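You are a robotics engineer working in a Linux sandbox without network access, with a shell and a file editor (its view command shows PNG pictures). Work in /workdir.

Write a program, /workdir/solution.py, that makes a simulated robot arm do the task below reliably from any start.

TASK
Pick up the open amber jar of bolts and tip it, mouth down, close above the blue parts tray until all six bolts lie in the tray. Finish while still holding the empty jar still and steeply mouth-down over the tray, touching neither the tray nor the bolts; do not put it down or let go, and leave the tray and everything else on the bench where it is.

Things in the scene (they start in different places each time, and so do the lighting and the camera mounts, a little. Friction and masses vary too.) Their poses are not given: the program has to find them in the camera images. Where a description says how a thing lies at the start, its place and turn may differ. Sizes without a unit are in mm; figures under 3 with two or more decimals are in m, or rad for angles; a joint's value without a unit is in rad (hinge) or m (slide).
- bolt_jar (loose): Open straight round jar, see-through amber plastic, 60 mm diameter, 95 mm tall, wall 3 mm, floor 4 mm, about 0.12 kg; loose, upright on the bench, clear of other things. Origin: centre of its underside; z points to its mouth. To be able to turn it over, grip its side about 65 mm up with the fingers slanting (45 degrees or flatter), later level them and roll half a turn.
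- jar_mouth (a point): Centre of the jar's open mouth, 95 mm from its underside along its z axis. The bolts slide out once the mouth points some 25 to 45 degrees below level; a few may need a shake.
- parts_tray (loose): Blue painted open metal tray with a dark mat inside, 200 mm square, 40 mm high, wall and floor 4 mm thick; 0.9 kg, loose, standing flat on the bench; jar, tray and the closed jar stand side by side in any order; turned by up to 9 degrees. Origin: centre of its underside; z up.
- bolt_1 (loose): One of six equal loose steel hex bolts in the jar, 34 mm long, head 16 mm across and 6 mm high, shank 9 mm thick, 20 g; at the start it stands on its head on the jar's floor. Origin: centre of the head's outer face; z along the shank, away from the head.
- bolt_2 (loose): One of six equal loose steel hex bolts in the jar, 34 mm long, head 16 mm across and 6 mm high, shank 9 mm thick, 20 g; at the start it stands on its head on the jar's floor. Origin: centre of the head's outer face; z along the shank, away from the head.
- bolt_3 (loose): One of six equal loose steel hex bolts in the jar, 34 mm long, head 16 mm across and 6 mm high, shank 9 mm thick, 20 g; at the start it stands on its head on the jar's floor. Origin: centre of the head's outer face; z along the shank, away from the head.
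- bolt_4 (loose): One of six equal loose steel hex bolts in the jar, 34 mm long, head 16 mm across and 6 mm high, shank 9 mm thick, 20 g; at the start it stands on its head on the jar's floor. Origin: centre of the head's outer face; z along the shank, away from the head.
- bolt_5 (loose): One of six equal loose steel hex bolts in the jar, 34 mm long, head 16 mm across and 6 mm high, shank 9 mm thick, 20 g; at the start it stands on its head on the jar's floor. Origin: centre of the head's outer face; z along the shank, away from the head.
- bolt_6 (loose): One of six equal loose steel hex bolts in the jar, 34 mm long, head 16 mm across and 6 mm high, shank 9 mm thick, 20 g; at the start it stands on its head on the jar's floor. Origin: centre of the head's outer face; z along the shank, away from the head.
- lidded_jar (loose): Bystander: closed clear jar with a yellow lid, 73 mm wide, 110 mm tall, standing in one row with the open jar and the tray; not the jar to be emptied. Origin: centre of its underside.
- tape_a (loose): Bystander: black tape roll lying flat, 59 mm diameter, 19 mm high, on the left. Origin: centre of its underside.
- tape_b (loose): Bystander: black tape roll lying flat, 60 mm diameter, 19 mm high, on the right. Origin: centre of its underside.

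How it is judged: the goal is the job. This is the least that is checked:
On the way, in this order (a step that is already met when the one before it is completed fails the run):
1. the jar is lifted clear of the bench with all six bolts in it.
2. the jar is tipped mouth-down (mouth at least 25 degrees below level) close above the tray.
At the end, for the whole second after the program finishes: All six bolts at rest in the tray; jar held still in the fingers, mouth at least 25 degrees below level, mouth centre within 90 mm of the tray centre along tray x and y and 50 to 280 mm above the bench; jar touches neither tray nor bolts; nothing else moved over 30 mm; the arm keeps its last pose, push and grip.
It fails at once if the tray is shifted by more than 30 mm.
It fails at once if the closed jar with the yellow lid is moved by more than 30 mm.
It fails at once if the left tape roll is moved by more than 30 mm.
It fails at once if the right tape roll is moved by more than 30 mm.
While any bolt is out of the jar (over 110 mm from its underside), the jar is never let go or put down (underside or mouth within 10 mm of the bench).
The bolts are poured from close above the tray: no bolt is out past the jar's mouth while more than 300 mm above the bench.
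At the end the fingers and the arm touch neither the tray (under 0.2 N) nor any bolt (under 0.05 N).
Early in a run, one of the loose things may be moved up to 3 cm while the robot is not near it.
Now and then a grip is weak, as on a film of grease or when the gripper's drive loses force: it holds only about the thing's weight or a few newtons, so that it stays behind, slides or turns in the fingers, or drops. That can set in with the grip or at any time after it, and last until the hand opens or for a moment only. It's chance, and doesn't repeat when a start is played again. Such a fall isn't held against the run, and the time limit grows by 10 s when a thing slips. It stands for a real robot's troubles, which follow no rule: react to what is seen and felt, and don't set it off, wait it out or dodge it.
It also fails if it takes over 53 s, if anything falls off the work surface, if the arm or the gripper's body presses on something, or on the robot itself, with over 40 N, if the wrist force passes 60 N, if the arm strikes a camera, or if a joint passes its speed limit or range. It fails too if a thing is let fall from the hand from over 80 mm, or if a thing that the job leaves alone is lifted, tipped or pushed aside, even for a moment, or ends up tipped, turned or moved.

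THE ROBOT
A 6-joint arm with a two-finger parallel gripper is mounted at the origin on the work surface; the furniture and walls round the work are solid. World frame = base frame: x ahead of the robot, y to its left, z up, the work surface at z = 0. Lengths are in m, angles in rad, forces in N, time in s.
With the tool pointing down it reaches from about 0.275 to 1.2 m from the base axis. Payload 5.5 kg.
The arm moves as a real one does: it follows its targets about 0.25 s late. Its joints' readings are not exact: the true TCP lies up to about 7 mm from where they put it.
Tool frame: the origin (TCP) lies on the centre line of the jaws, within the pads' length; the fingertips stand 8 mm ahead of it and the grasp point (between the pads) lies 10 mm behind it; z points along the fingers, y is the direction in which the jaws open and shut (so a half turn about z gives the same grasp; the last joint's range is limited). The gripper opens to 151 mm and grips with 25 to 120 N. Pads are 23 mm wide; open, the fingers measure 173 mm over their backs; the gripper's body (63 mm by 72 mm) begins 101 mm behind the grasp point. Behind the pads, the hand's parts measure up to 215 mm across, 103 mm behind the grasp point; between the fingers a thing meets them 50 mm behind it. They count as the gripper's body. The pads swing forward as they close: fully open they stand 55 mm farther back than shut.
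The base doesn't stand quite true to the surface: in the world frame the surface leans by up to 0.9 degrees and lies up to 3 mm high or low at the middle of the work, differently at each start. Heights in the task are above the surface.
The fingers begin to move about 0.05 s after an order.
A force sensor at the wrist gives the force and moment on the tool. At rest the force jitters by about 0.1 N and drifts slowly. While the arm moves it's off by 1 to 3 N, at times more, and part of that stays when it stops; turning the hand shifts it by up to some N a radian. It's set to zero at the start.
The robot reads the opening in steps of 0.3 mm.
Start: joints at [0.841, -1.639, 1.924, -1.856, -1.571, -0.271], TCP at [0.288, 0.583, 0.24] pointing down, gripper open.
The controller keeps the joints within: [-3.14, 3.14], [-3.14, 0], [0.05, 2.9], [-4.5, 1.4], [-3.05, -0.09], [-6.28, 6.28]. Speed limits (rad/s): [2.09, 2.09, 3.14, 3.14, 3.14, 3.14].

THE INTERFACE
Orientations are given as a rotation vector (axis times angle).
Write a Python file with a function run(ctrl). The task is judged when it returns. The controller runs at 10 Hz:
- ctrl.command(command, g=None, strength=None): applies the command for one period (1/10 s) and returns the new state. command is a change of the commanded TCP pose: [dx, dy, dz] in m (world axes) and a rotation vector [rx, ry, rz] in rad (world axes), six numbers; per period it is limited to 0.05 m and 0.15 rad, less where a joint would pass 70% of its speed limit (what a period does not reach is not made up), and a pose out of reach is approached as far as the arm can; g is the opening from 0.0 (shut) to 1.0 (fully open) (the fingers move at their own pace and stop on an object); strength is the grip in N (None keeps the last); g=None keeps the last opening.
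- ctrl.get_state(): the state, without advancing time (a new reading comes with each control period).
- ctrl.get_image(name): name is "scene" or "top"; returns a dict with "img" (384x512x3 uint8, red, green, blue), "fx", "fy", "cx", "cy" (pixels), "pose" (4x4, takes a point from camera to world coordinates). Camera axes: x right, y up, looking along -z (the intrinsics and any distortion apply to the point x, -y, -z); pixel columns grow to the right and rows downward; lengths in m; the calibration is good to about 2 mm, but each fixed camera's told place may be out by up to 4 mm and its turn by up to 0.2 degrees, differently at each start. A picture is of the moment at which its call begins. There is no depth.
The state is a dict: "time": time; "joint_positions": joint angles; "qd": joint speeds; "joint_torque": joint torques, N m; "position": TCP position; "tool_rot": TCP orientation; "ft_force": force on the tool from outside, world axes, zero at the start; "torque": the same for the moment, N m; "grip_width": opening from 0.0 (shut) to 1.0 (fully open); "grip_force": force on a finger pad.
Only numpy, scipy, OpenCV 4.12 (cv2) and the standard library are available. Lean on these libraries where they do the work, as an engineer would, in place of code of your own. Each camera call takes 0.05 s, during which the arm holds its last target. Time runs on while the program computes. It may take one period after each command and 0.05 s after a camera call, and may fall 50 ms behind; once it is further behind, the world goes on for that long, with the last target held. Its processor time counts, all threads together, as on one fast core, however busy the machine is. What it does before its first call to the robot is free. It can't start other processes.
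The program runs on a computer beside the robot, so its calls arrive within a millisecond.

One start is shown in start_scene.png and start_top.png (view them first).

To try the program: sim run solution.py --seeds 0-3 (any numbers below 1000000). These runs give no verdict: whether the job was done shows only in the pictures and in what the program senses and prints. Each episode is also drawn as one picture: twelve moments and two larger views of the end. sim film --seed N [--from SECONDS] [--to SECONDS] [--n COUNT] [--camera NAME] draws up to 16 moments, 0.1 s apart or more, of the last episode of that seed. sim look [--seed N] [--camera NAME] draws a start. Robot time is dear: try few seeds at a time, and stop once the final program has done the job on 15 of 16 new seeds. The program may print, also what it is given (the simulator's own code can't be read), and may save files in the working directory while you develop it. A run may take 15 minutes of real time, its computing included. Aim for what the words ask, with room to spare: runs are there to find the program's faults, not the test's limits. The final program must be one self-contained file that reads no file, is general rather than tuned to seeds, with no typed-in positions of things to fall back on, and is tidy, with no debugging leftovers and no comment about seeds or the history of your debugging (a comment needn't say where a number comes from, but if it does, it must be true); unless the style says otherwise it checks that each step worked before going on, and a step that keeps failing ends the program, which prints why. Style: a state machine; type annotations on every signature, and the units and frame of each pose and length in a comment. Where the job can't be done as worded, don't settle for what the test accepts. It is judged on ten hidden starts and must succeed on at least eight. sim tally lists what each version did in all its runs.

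View /workdir/start_scene.png

View /workdir/start_top.png

```bash
cd /workdir; ls -la; sim --help; sim run --help; sim look --help; sim film --help; nproc; python3 -V
```

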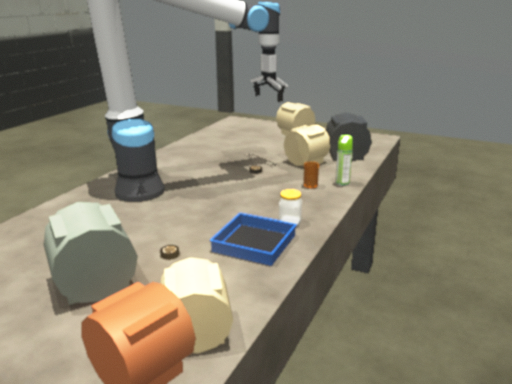

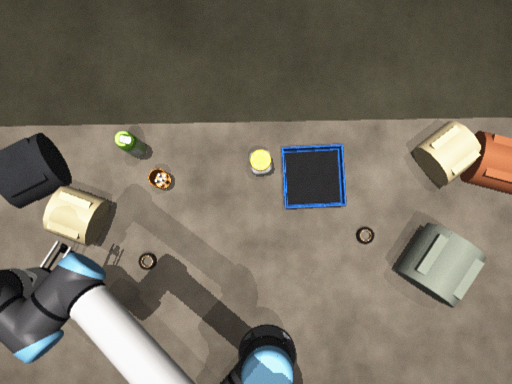

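```text
total 592
drwxr-xr-x  3 agent agent   4096 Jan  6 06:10 .
drwxr-xr-x 23 root  root    4096 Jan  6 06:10 ..
drwxr-xr-x  2 agent agent   4096 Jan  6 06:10 pics
-rw-r--r--  1 agent agent 267727 Jan  1  1970 start_scene.png
-rw-r--r--  1 agent agent 320575 Jan  1  1970 start_top.png
usage: sim [-h] {run,look,film,tally} ...

positional arguments:
  {run,look,film,tally}

options:
  -h, --help            show this help message and exit
usage: sim run [-h] [--seeds SEEDS] [--film] program

positional arguments:
  program

options:
  -h, --help     show this help message and exit
  --seeds SEEDS
  --film
usage: sim look [-h] [--seed SEED] [--camera CAMERA]

options:
  -h, --help       show this help message and exit
  --seed SEED
  --camera CAMERA
usage: sim film [-h] [--seed SEED] [--from START] [--to STOP] [--n N]
                [--camera CAMERA]

options:
  -h, --help       show this help message and exit
  --seed SEED
  --from START
  --to STOP
  --n N
  --camera CAMERA
4
Python 3.13.15
```

```bash
cd /workdir; mkdir -p data; cat > grab.py <<'E'
import numpy as np, pickle, os, glob
def run(ctrl):
    s=ctrl.get_state()
    a=ctrl.get_image("top"); b=ctrl.get_image("scene")
    n=len(glob.glob('/workdir/data/s*.pkl'))
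    pickle.dump((s,a,b),open(f'/workdir/data/s{n}_{os.getpid()}.pkl','wb'))
    print(s)
    for i in (a,b): print({k:v for k,v in i.items() if k!='img'})
E
time sim run grab.py --seeds 0-1; ls data pics; for i in 2 3; do sim look --seed $i; done; sim tally
```

```text
seed 0: ran (1.4 s)
  peaks (forces smoothed over 0.04 s; joint_speed as a share of its limit): {'wrist_N': 0.06, 'joint_speed': 0.0}
  printed:
    {'time': 0.0, 'joint_positions': array([ 0.84098656, -1.63870735,  1.92422588, -1.85629493, -1.57079999,
           -0.27103537]), 'qd': array([ 0.00054326, -0.00020244, -0.00097315, -0.00011707, -0.00065727,
           -0.00022638]), 'joint_torque': array([-2.39071509e-02, -4.11375975e+01, -4.69634853e+01, -4.51277385e+00,
           -2.42971567e-02,  9.86785443e-03]), 'position': array([0.28787579, 0.58277563, 0.23999758]), 'tool_rot': array([ 2.66835828e+00,  1.65813487e+00, -2.84201208e-05]), 'ft_force': array([0., 0., 0.]), 'torque': array([-3.72108151e-05, -5.23568056e-04,  3.16711762e-04]), 'grip_force': 0.0, 'grip_width': 0.9990716180371354}
    {'fx': 475.441403454447, 'fy': 475.441403454447, 'cx': 259.43106844839235, 'cy': 202.13641170941486, 'pose': array([[ 0.0041087 ,  0.99831458, -0.05788885,  0.41600151],
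           [-0.99996812,  0.00370538, -0.00707265,  0.01250855],
           [-0.00684622,  0.05791606,  0.99829798,  1.59889148],
           [ 0.        ,  0.        ,  0.        ,  1.        ]])}
    {'fx': 470.293991891064, 'fy': 470.293991891064, 'cx': 258.72246846915925, 'cy': 192.00155039370478, 'pose': array([[ 0.89387453, -0.14852278,  0.42300037,  1.17162813],
           [ 0.44777536,  0.34214898, -0.82609401, -1.35777948],
           [-0.02203537,  0.92783353,  0.37234309,  0.70202153],
           [ 0.        ,  0.        ,  0.        ,  1.        ]])}
seed 1: ran (1.4 s)
  peaks (forces smoothed over 0.04 s; joint_speed as a share of its limit): {'wrist_N': 0.04, 'joint_speed': 0.0}
  printed:
    {'time': 0.0, 'joint_positions': array([ 0.84100283, -1.63869215,  1.92420301, -1.8563113 , -1.57079528,
           -0.27099176]), 'qd': array([-1.00603296e-04,  5.85818975e-05, -8.02889619e-04, -2.26849829e-04,
            1.39451223e-03,  1.27350821e-03]), 'joint_torque': array([-6.49393614e-01, -3.99314917e+01, -4.71895879e+01, -4.55598138e+00,
           -6.11787205e-03,  2.29691988e-02]), 'position': array([0.28787823, 0.5827964 , 0.2400053 ]), 'tool_rot': array([-2.66838686e+00, -1.65810206e+00, -5.72668269e-06]), 'ft_force': array([0., 0., 0.]), 'torque': array([0.00606845, 0.0040454 , 0.00228666]), 'grip_force': 0.0, 'grip_width': 0.9990716180371354}
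    {'fx': 475.441403454447, 'fy': 475.441403454447, 'cx': 259.43106844839235, 'cy': 202.13641170941486, 'pose': array([[-0.01930312,  0.99952104, -0.02418847,  0.4376292 ],
           [-0.99978985, -0.01912998,  0.00736896,  0.01572089],
           [ 0.00690271,  0.02432564,  0.99968026,  1.59389443],
           [ 0.        ,  0.        ,  0.        ,  1.        ]])}
    {'fx': 470.293991891064, 'fy': 470.293991891064, 'cx': 258.72246846915925, 'cy': 192.00155039370478, 'pose': array([[ 0.89598994, -0.16106738,  0.41383489,  1.19559169],
           [ 0.44392376,  0.34913538, -0.82524916, -1.3334838 ],
           [-0.01156368,  0.92312609,  0.38432343,  0.70779206],
           [ 0.        ,  0.        ,  0.        ,  1.        ]])}
2 run
data:
s0_872.pkl
s1_873.pkl

pics:
picture: /workdir/pics/look_1.png
picture: /workdir/pics/look_2.png
version 1, grab.py: 2 runs, on seeds 0-1; peak wrist force 0 N, highest fall 0 mm, largest shift of a thing to be left alone 0 mm
The program as it stands hasn't run.

real	0m12.174s
user	0m0.048s
sys	0m0.021s
```

```bash
cd /workdir; for i in 4 5 6 7 8 9; do sim look --seed $i; done; ls pics; python3 -c "
import cv2;print(cv2.imread('pics/look_1.png').shape)"; sim look --seed 2 --camera top;  python3 -c "
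import cv2,glob
for f in sorted(glob.glob('pics/*')):print(f,cv2.imread(f).shape)"
```

View /workdir/pics/look_1.png

```text
picture: /workdir/pics/look_3.png
picture: /workdir/pics/look_4.png
picture: /workdir/pics/look_5.png
picture: /workdir/pics/look_6.png
picture: /workdir/pics/look_7.png
picture: /workdir/pics/look_8.png
look_1.png
look_2.png
look_3.png
look_4.png
look_5.png
look_6.png
look_7.png
look_8.png
(384, 512, 3)
picture: /workdir/pics/look_9.png
pics/look_1.png (384, 512, 3)
pics/look_2.png (384, 512, 3)
pics/look_3.png (384, 512, 3)
pics/look_4.png (384, 512, 3)
pics/look_5.png (384, 512, 3)
pics/look_6.png (384, 512, 3)
pics/look_7.png (384, 512, 3)
pics/look_8.png (384, 512, 3)
pics/look_9.png (384, 512, 3)
```

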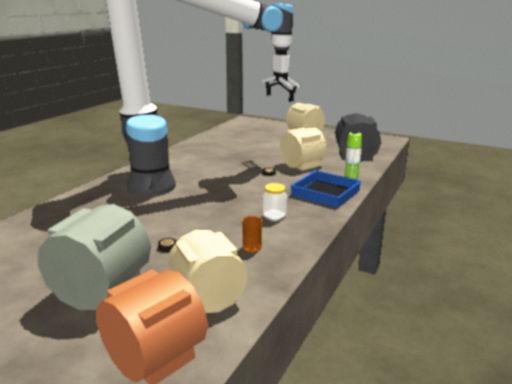

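```bash
cd /workdir; for i in $(seq 3 17); do sim look --seed $i --camera top >/dev/null; done; python3 -c "
import cv2,numpy as np
ims=[cv2.imread(f'pics/look_{i}.png')[70:330] for i in range(9,25)]
cv2.imwrite('m.png',np.vstack([np.hstack(ims[i:i+4]) for i in range(0,16,4)]))
ims=[cv2.imread(f'pics/look_{i}.png') for i in range(2,8)]
cv2.imwrite('m2.png',np.vstack([np.hstack(ims[i:i+3]) for i in range(0,6,3)]))
"
```

View /workdir/m.png

View /workdir/m2.png

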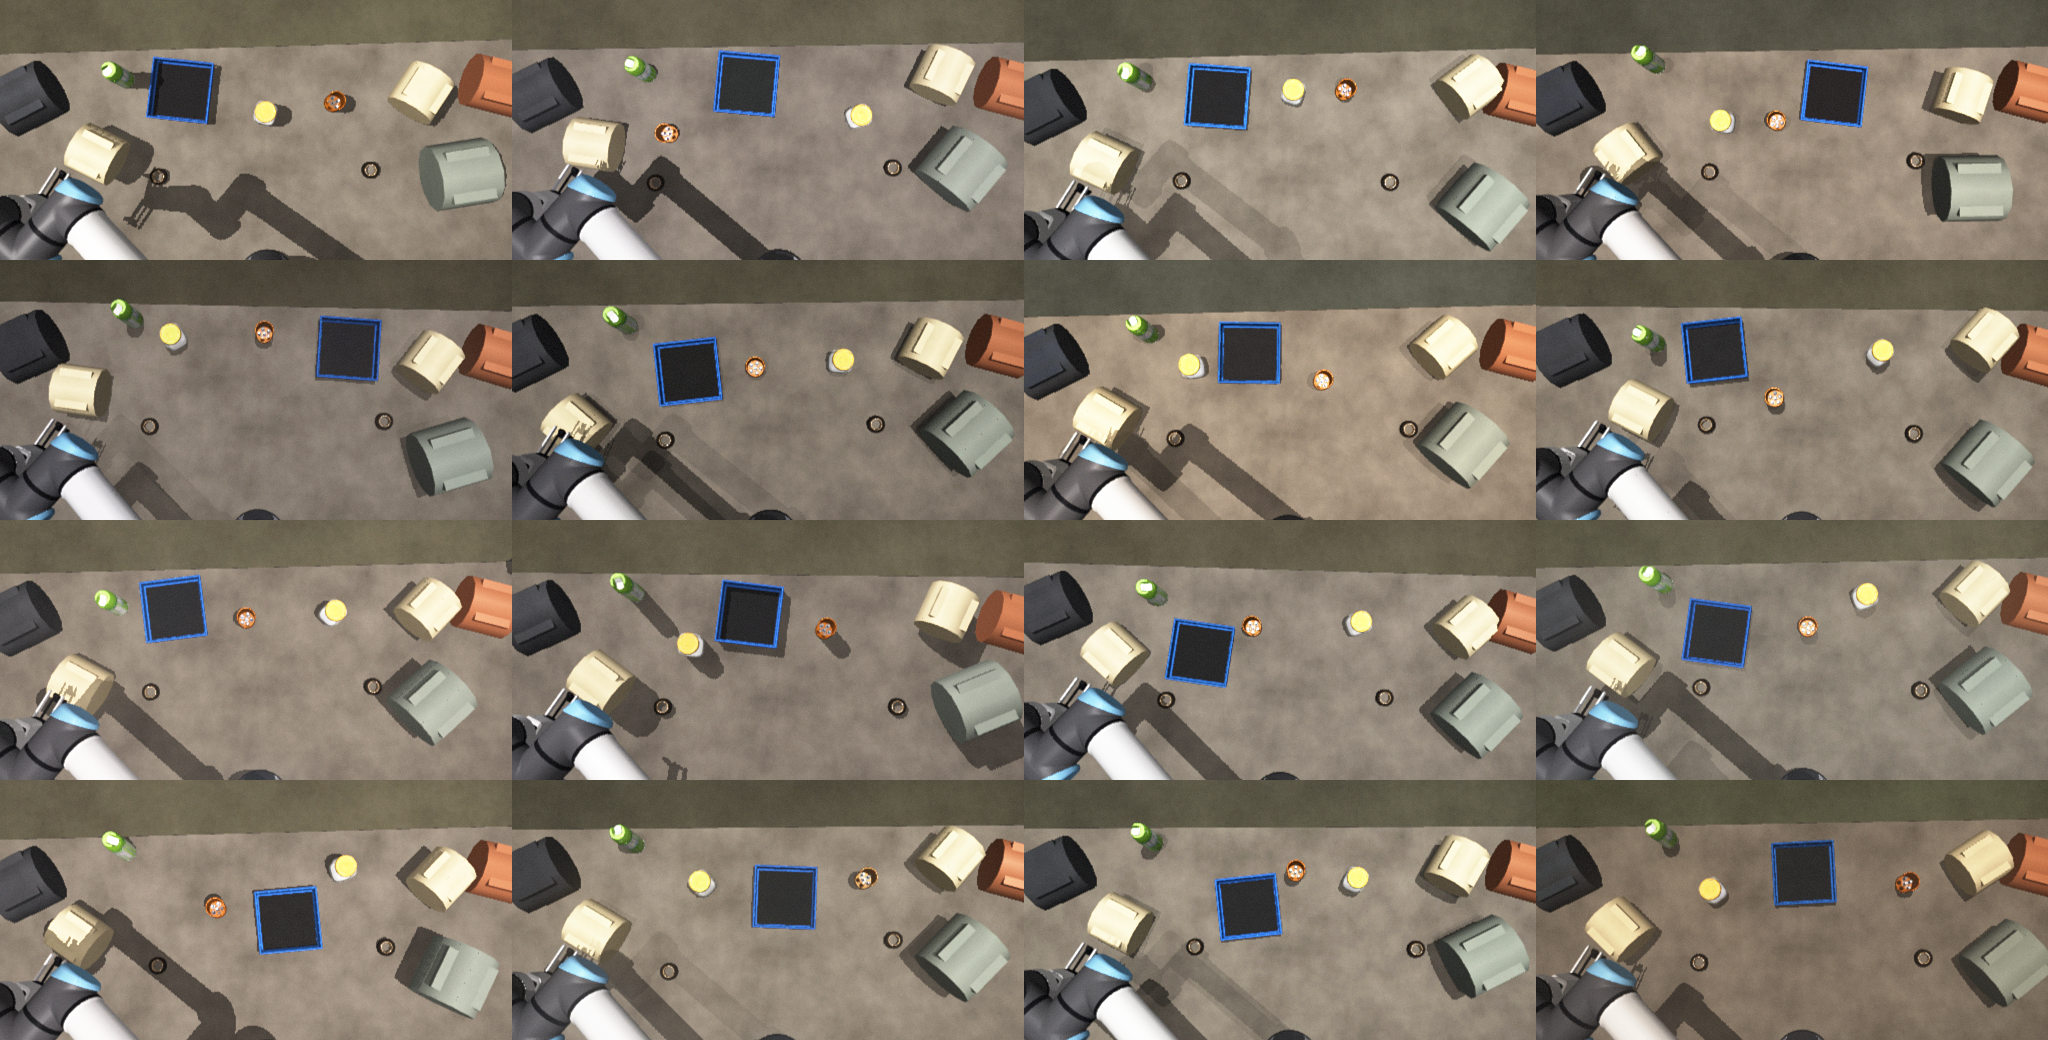

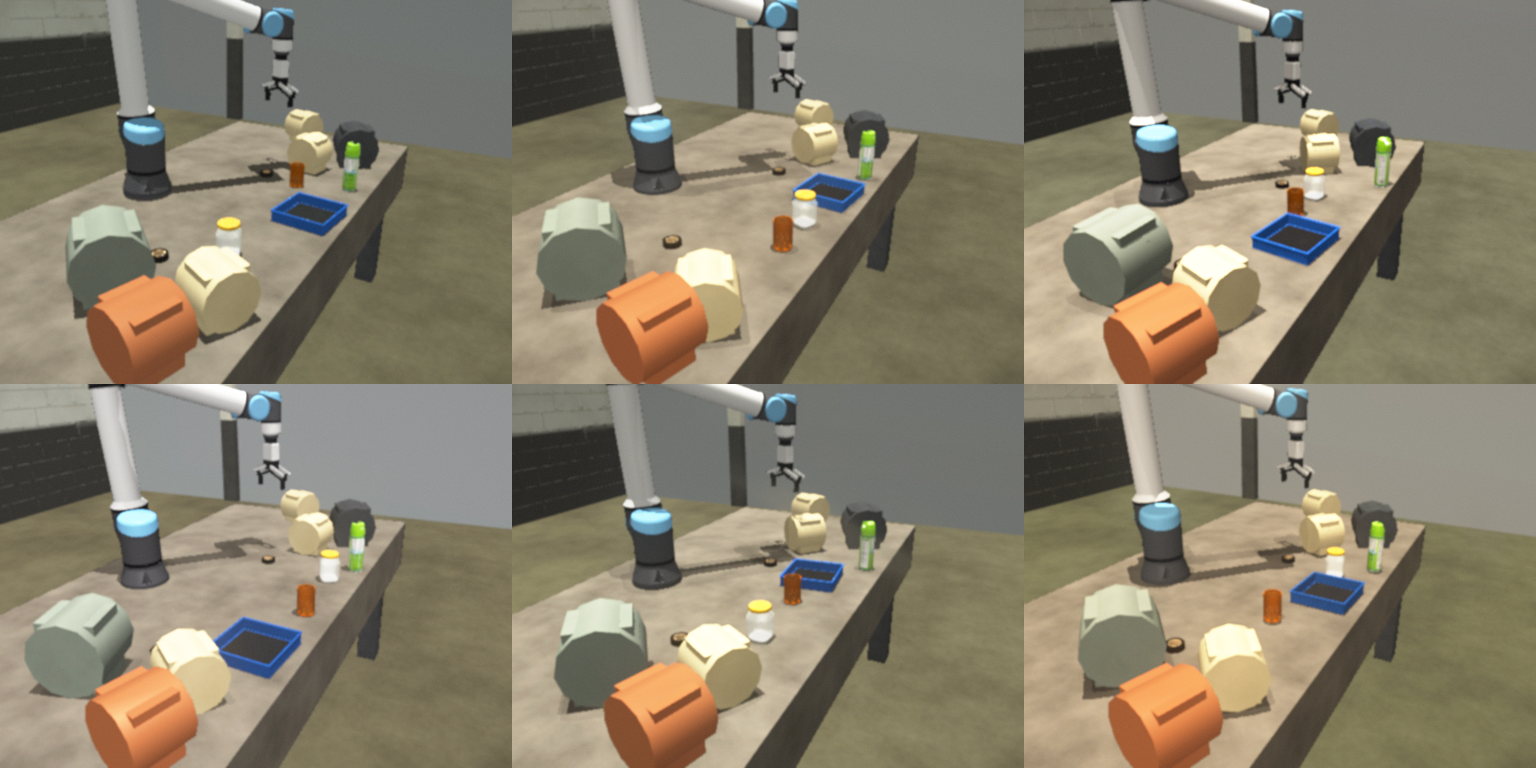

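```bash
cd /workdir; cat > kin.py <<'E'
import numpy as np
from scipy.spatial.transform import Rotation as R
def frames(q,P):
    d1,a2,a3,d4,d5,d6=P
    T=np.diag([-1,-1,1,1.]); out=[]
    for t,d,a,al in zip(q,[d1,0,0,d4,d5,d6],[0,-a2,-a3,0,0,0],[np.pi/2,0,0,np.pi/2,-np.pi/2,0]):
        c,s,ca,sa=np.cos(t),np.sin(t),np.cos(al),np.sin(al)
        T=T@np.array([[c,-s*ca,s*sa,a*c],[s,c*ca,-c*sa,a*s],[0,sa,ca,d],[0,0,0,1]]); out.append(T)
    return out
if __name__=='__main__':
  q=[ 0.84098656, -1.63870735,  1.92422588, -1.85629493, -1.57079999,-0.27103537]
  for P in [(.1807,.6127,.57155,.17415,.11985,.11655),(.1273,.612,.5723,.163941,.1157,.0922)]:
    print(frames(q,P)[-1].round(4))
  print(R.from_rotvec([2.66835828e+00,  1.65813487e+00,0]).as_matrix())
E
python3 kin.py; sed -i '/print/d' grab.py; sim run grab.py --seeds 2-13 | grep -c ran; ls data
```

```text
[[ 0.8966 -0.4428 -0.      0.288 ]
 [-0.4428 -0.8966 -0.      0.5832]
 [-0.      0.     -1.      0.5145]
 [ 0.      0.      0.      1.    ]]
[[ 0.8966 -0.4428 -0.      0.2934]
 [-0.4428 -0.8966 -0.      0.5738]
 [-0.      0.     -1.      0.4845]
 [ 0.      0.      0.      1.    ]]
[[ 4.42849565e-01  8.96595931e-01  4.80859771e-06]
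 [ 8.96595931e-01 -4.42849565e-01 -7.73824961e-06]
 [-4.80859771e-06  7.73824961e-06 -1.00000000e+00]]
12
s0_872.pkl
s10_1260.pkl
s11_1257.pkl
s12_1263.pkl
s13_1266.pkl
s1_873.pkl
s2_1193.pkl
s3_1196.pkl
s4_1195.pkl
s5_1197.pkl
s6_1228.pkl
s7_1225.pkl
s8_1231.pkl
s9_1234.pkl
```

```bash
cd /workdir; cat > v0.py <<'E'
import pickle,glob,cv2,numpy as np
def load(): return [pickle.load(open(f,'rb')) for f in sorted(glob.glob('data/s*.pkl'),key=lambda f:int(f.split('/s')[1].split('_')[0]))]
def proj(c,p):
    q=(np.atleast_2d(p)-c['pose'][:3,3])@c['pose'][:3,:3]
    return np.c_[c['cx']+c['fx']*q[:,0]/-q[:,2],c['cy']+c['fy']*q[:,1]/q[:,2]]
def back(c,uv,z):
    d=c['pose'][:3,:3]@np.array([(uv[0]-c['cx'])/c['fx'],-(uv[1]-c['cy'])/c['fy'],-1]);o=c['pose'][:3,3]
    return o+d*(z-o[2])/d[2]
if __name__=='__main__':
  rows=[]
  for s,a,b in load():
    h=cv2.cvtColor(a['img'],cv2.COLOR_RGB2HSV)
    m=cv2.inRange(h,(5,150,40),(20,255,255)); m[:,420:]=0
    m=cv2.morphologyEx(m,cv2.MORPH_CLOSE,np.ones((5,5)))
    n,l,st,ce=cv2.connectedComponentsWithStats(m); i=1+st[1:,4].argmax()
    p=back(a,ce[i],.0475)
    m=cv2.inRange(h,(100,150,40),(120,255,255)); m[300:]=0;m[:,:120]=0
    n,l,st,ce=cv2.connectedComponentsWithStats(m); i=1+st[1:,4].argmax()
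    print(p.round(3),back(a,ce[i],.03).round(3))
    t=[]
    for c in (a,b):
        u,v=proj(c,p)[0].astype(int); t.append(cv2.resize(c['img'][v-25:v+25,u-25:u+25],None,fx=5,fy=5,interpolation=0))
    rows.append(np.vstack(t))
  cv2.imwrite('m.png',np.vstack([np.hstack(rows[:7]),np.hstack(rows[7:14])])[...,::-1])
E
python3 v0.py
```

View /workdir/m.png

```text
[0.525 0.049 0.048] [0.621 0.328 0.03 ]
[0.58  0.353 0.048] [ 0.639 -0.134  0.03 ]
[ 0.585 -0.242  0.048] [0.654 0.288 0.03 ]
[0.541 0.073 0.048] [ 0.638 -0.129  0.03 ]
[0.488 0.361 0.048] [0.664 0.098 0.03 ]
[ 0.649 -0.207  0.048] [0.65  0.227 0.03 ]
[0.572 0.041 0.048] [0.564 0.274 0.03 ]
[ 0.693 -0.008  0.048] [ 0.656 -0.302  0.03 ]
[ 0.54  -0.131  0.048] [0.649 0.119 0.03 ]
[0.484 0.104 0.048] [0.647 0.318 0.03 ]
[ 0.591 -0.163  0.048] [0.648 0.093 0.03 ]
[0.608 0.033 0.048] [0.66  0.295 0.03 ]
[0.584 0.115 0.048] [0.492 0.301 0.03 ]
[ 0.581 -0.027  0.048] [0.559 0.294 0.03 ]
```

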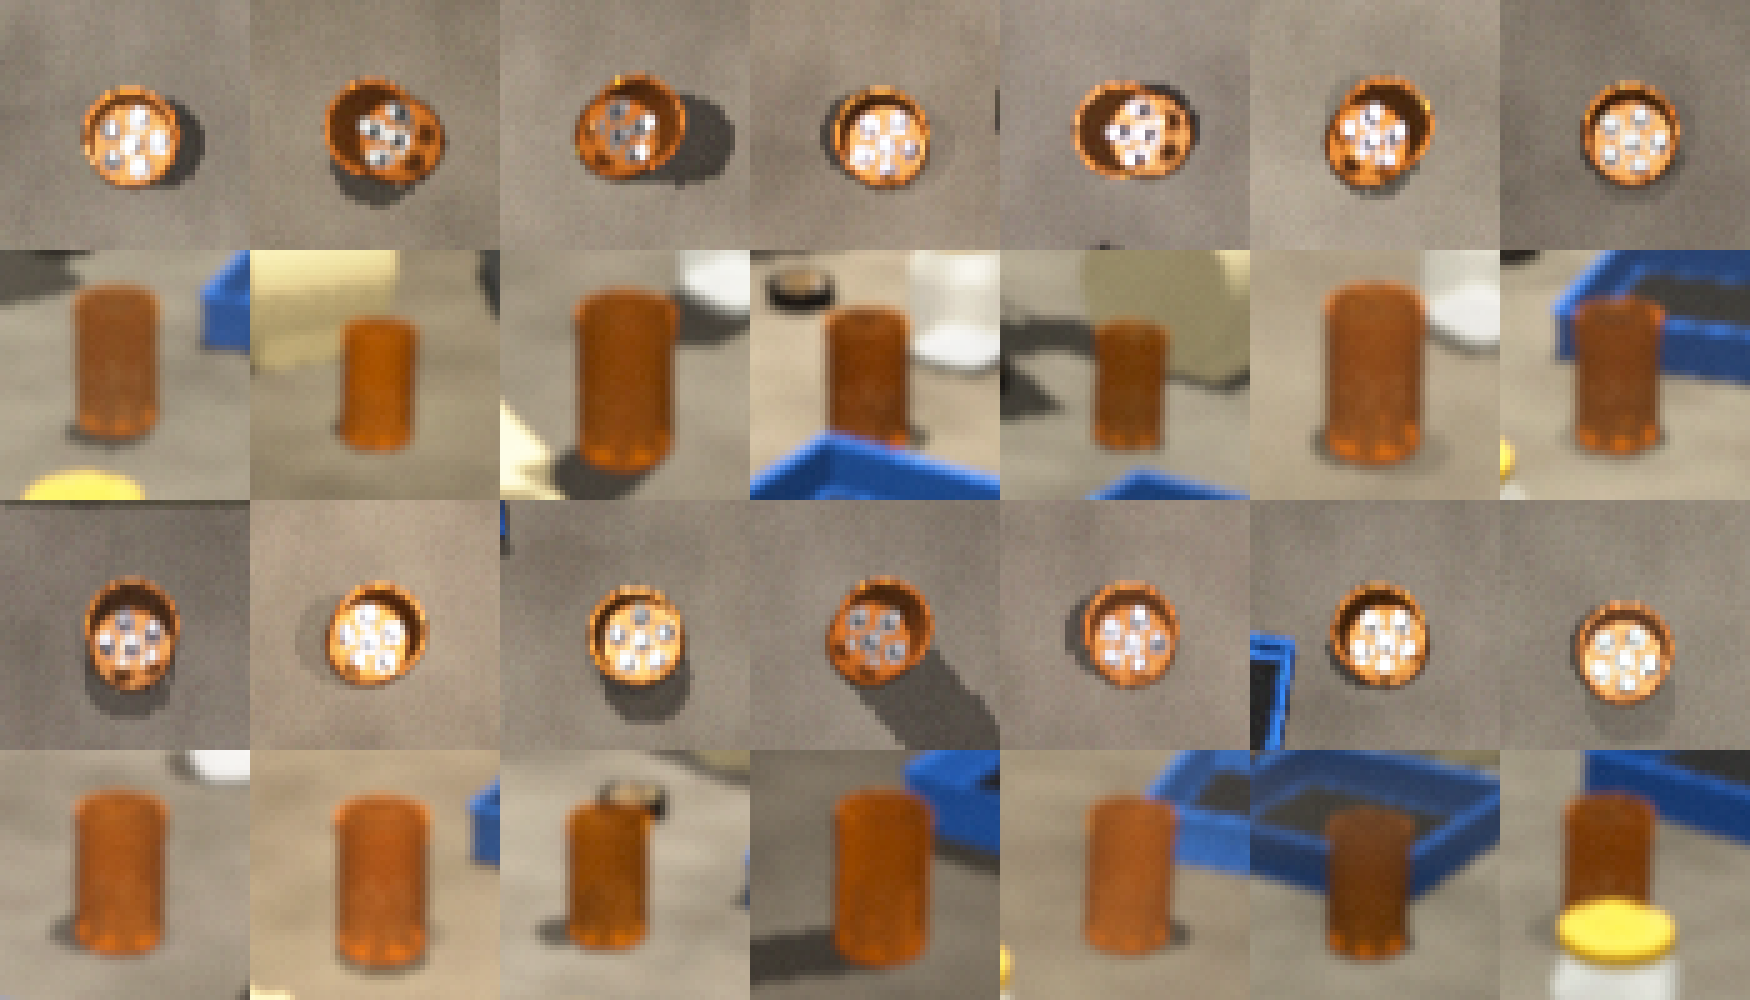

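```bash
cd /workdir; cat > occ.py <<'E'
import numpy as np
from scipy.spatial.transform import Rotation as R
def rot(az,b,ph=0): return (R.from_euler('ZYX',[az,np.pi/2-b,np.pi])*R.from_euler('z',ph)).as_matrix()
def links(p,z):
    w=p-.391*z; q1=np.arctan2(w[1],w[0])-np.arcsin(.174/np.hypot(*w[:2]))
    n=np.array([-np.sin(q1),np.cos(q1),0]); u=np.cross(z,n); s5=np.linalg.norm(u); u/=s5
    w1=w-.12*u; sh=np.array([0,0,.181]); v=w1-.174*n-sh; L=np.linalg.norm(v)
    if L>1.18: return None,L,s5
    a=(L*L+.6127**2-.5716**2)/2/L; e=sh+v/L*a+np.cross(v/L,n)*np.sqrt(.6127**2-a*a)
    return [(sh+.176*n,e+.176*n,.065),(e+.2*n,e+.03*n,.07),(e+.04*n,sh+v+.04*n,.05),(sh+v,w1,.05),(w1,w,.05),(w,p-.1*z,.045)],L,s5
def hidden(caps,pts,cam=np.array([.43,.01,1.6])):
    h=np.zeros(len(pts),bool)
    for a,b,r in caps:
        for t in np.linspace(0,1,15):
            c=a+t*(b-a); d=pts-cam; d/=np.linalg.norm(d,axis=1)[:,None]
            h|=np.linalg.norm(np.cross(d,c-cam),axis=1)<r
    return h.mean()
g=np.stack(np.meshgrid(*[np.linspace(-1,1,9)]*2,[0]),-1).reshape(-1,3)
azs=range(-60,61,15)
for name,half,back,zz,b in (('jar',.035,.08,.065,20),('tray',.09,.09,.18,5)):
  print(name,list(azs))
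  for x in (.5,.6,.68):
    for y in (-.3,-.15,0,.15,.33):
        o=[]
        for az in azs:
            z=rot(np.radians(az),np.radians(b))[:,2]; p=np.array([x,y,zz])-back*z
            c,L,s5=links(p,z)
            o.append('   far   ' if c is None else f'{hidden(c,g*half+[x,y,.03]):.1f}/{L:.2f}{"!" if s5<.4 else " "}')
        print(x,f'{y:5}',*o)
E
python3 occ.py
```

```text
jar [-60, -45, -30, -15, 0, 15, 30, 45, 60]
0.5  -0.3 0.4/0.95  1.0/0.97  1.0/0.98  0.9/0.97  1.0/0.94  0.7/0.89  0.0/0.83  0.0/0.74  0.0/0.64 
0.5 -0.15 0.0/0.85  1.0/0.89  1.0/0.91  1.0/0.92  0.9/0.91  1.0/0.88  0.0/0.83  0.0/0.77  0.0/0.69 
0.5     0 0.0/0.77  0.5/0.83  1.0/0.87  0.9/0.89  0.8/0.90  1.0/0.89  0.2/0.86  0.0/0.82  0.0/0.76 
0.5  0.15 0.0/0.71  0.0/0.78  0.6/0.84  0.7/0.88  0.7/0.91  1.0/0.92  0.7/0.91  0.0/0.89  0.0/0.85 
0.5  0.33 0.0/0.67  0.0/0.76  0.0/0.84  0.4/0.91  0.6/0.96  0.9/0.99  1.0/1.00  0.1/0.99  0.0/0.97 
0.6  -0.3 0.2/1.02  1.0/1.06  0.9/1.07  0.7/1.06  1.0/1.04  0.6/0.99  0.0/0.93  0.0/0.84  0.0/0.74 
0.6 -0.15 0.0/0.93  0.7/0.98  1.0/1.01  0.8/1.02  0.9/1.01  1.0/0.98  0.0/0.93  0.0/0.87  0.0/0.78 
0.6     0 0.0/0.86  0.2/0.92  0.9/0.96  0.8/0.99  0.8/1.00  1.0/0.99  0.2/0.96  0.0/0.91  0.0/0.85 
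0.6  0.15 0.0/0.80  0.0/0.88  0.4/0.94  0.6/0.98  0.6/1.01  1.0/1.02  0.6/1.01  0.0/0.98  0.0/0.93 
0.6  0.33 0.0/0.77  0.0/0.86  0.0/0.94  0.3/1.00  0.5/1.05  0.7/1.08  1.0/1.08  0.1/1.07  0.0/1.04 
0.68  -0.3 0.0/1.09  0.6/1.12  0.5/1.14  0.4/1.14  1.0/1.12  0.5/1.07  0.0/1.01  0.0/0.93  0.0/0.82 
0.68 -0.15 0.0/1.00  0.4/1.05  0.7/1.08  0.5/1.10  0.8/1.09  0.9/1.06  0.0/1.01  0.0/0.95  0.0/0.86 
0.68     0 0.0/0.93  0.0/1.00  0.6/1.04  0.6/1.07  0.6/1.08  1.0/1.07  0.2/1.04  0.0/0.99  0.0/0.92 
0.68  0.15 0.0/0.88  0.0/0.96  0.2/1.02  0.5/1.06  0.4/1.09  1.0/1.10  0.6/1.08  0.0/1.05  0.0/0.99 
0.68  0.33 0.0/0.84  0.0/0.94  0.0/1.02  0.1/1.08  0.2/1.13  0.3/1.15  1.0/1.15  0.2/1.14  0.0/1.10 
tray [-60, -45, -30, -15, 0, 15, 30, 45, 60]
0.5  -0.3 0.4/1.02  0.9/1.04  1.0/1.05  1.0/1.04  1.0/1.01  0.5/0.96  0.1/0.90  0.0/0.82  0.0/0.72 
0.5 -0.15 0.2/0.92  0.7/0.96  1.0/0.98  1.0/0.99  1.0/0.98  0.7/0.95  0.3/0.90  0.0/0.84  0.0/0.77 
0.5     0 0.1/0.83  0.5/0.89  0.9/0.93  1.0/0.96  1.0/0.97  0.9/0.96  0.4/0.93  0.0/0.89  0.0/0.83 
0.5  0.15 0.0/0.77  0.3/0.85  0.7/0.91  0.9/0.95  0.9/0.98  0.9/0.99  0.6/0.98  0.1/0.96  0.0/0.92 
0.5  0.33 0.0/0.73  0.1/0.82  0.4/0.91  0.7/0.97  0.9/1.02  0.9/1.05  0.9/1.07  0.4/1.06  0.1/1.04 
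0.6  -0.3 0.3/1.09  0.7/1.12  0.9/1.14  0.9/1.13  0.8/1.11  0.5/1.06  0.1/1.00  0.0/0.92  0.0/0.82 
0.6 -0.15 0.1/1.00  0.5/1.05  0.9/1.07  0.9/1.09  0.9/1.08  0.7/1.05  0.3/1.00  0.0/0.94  0.0/0.86 
0.6     0 0.1/0.92  0.3/0.99  0.8/1.03  0.9/1.06  0.9/1.07  0.9/1.06  0.4/1.03  0.0/0.98  0.0/0.92 
0.6  0.15 0.0/0.87  0.2/0.94  0.6/1.01  0.8/1.05  0.8/1.08  0.9/1.09  0.6/1.07  0.1/1.04  0.0/1.00 
0.6  0.33 0.0/0.83  0.1/0.92  0.3/1.01  0.6/1.07  0.7/1.12  0.8/1.14  0.9/1.15  0.5/1.14  0.0/1.11 
0.68  -0.3 0.2/1.15     far       far       far       far    0.4/1.14  0.0/1.08  0.0/1.00  0.0/0.90 
0.68 -0.15 0.1/1.07  0.4/1.12  0.7/1.15  0.8/1.16  0.9/1.16  0.6/1.13  0.2/1.08  0.0/1.02  0.0/0.94 
0.68     0 0.0/1.00  0.3/1.06  0.6/1.11  0.7/1.14  0.8/1.15  0.8/1.14  0.4/1.11  0.0/1.06  0.0/0.99 
0.68  0.15 0.0/0.94  0.1/1.02  0.4/1.09  0.7/1.13  0.7/1.16  0.8/1.16  0.6/1.15  0.1/1.12  0.0/1.06 
0.68  0.33 0.0/0.91  0.0/1.00  0.2/1.09  0.4/1.15     far       far       far       far    0.0/1.17
```

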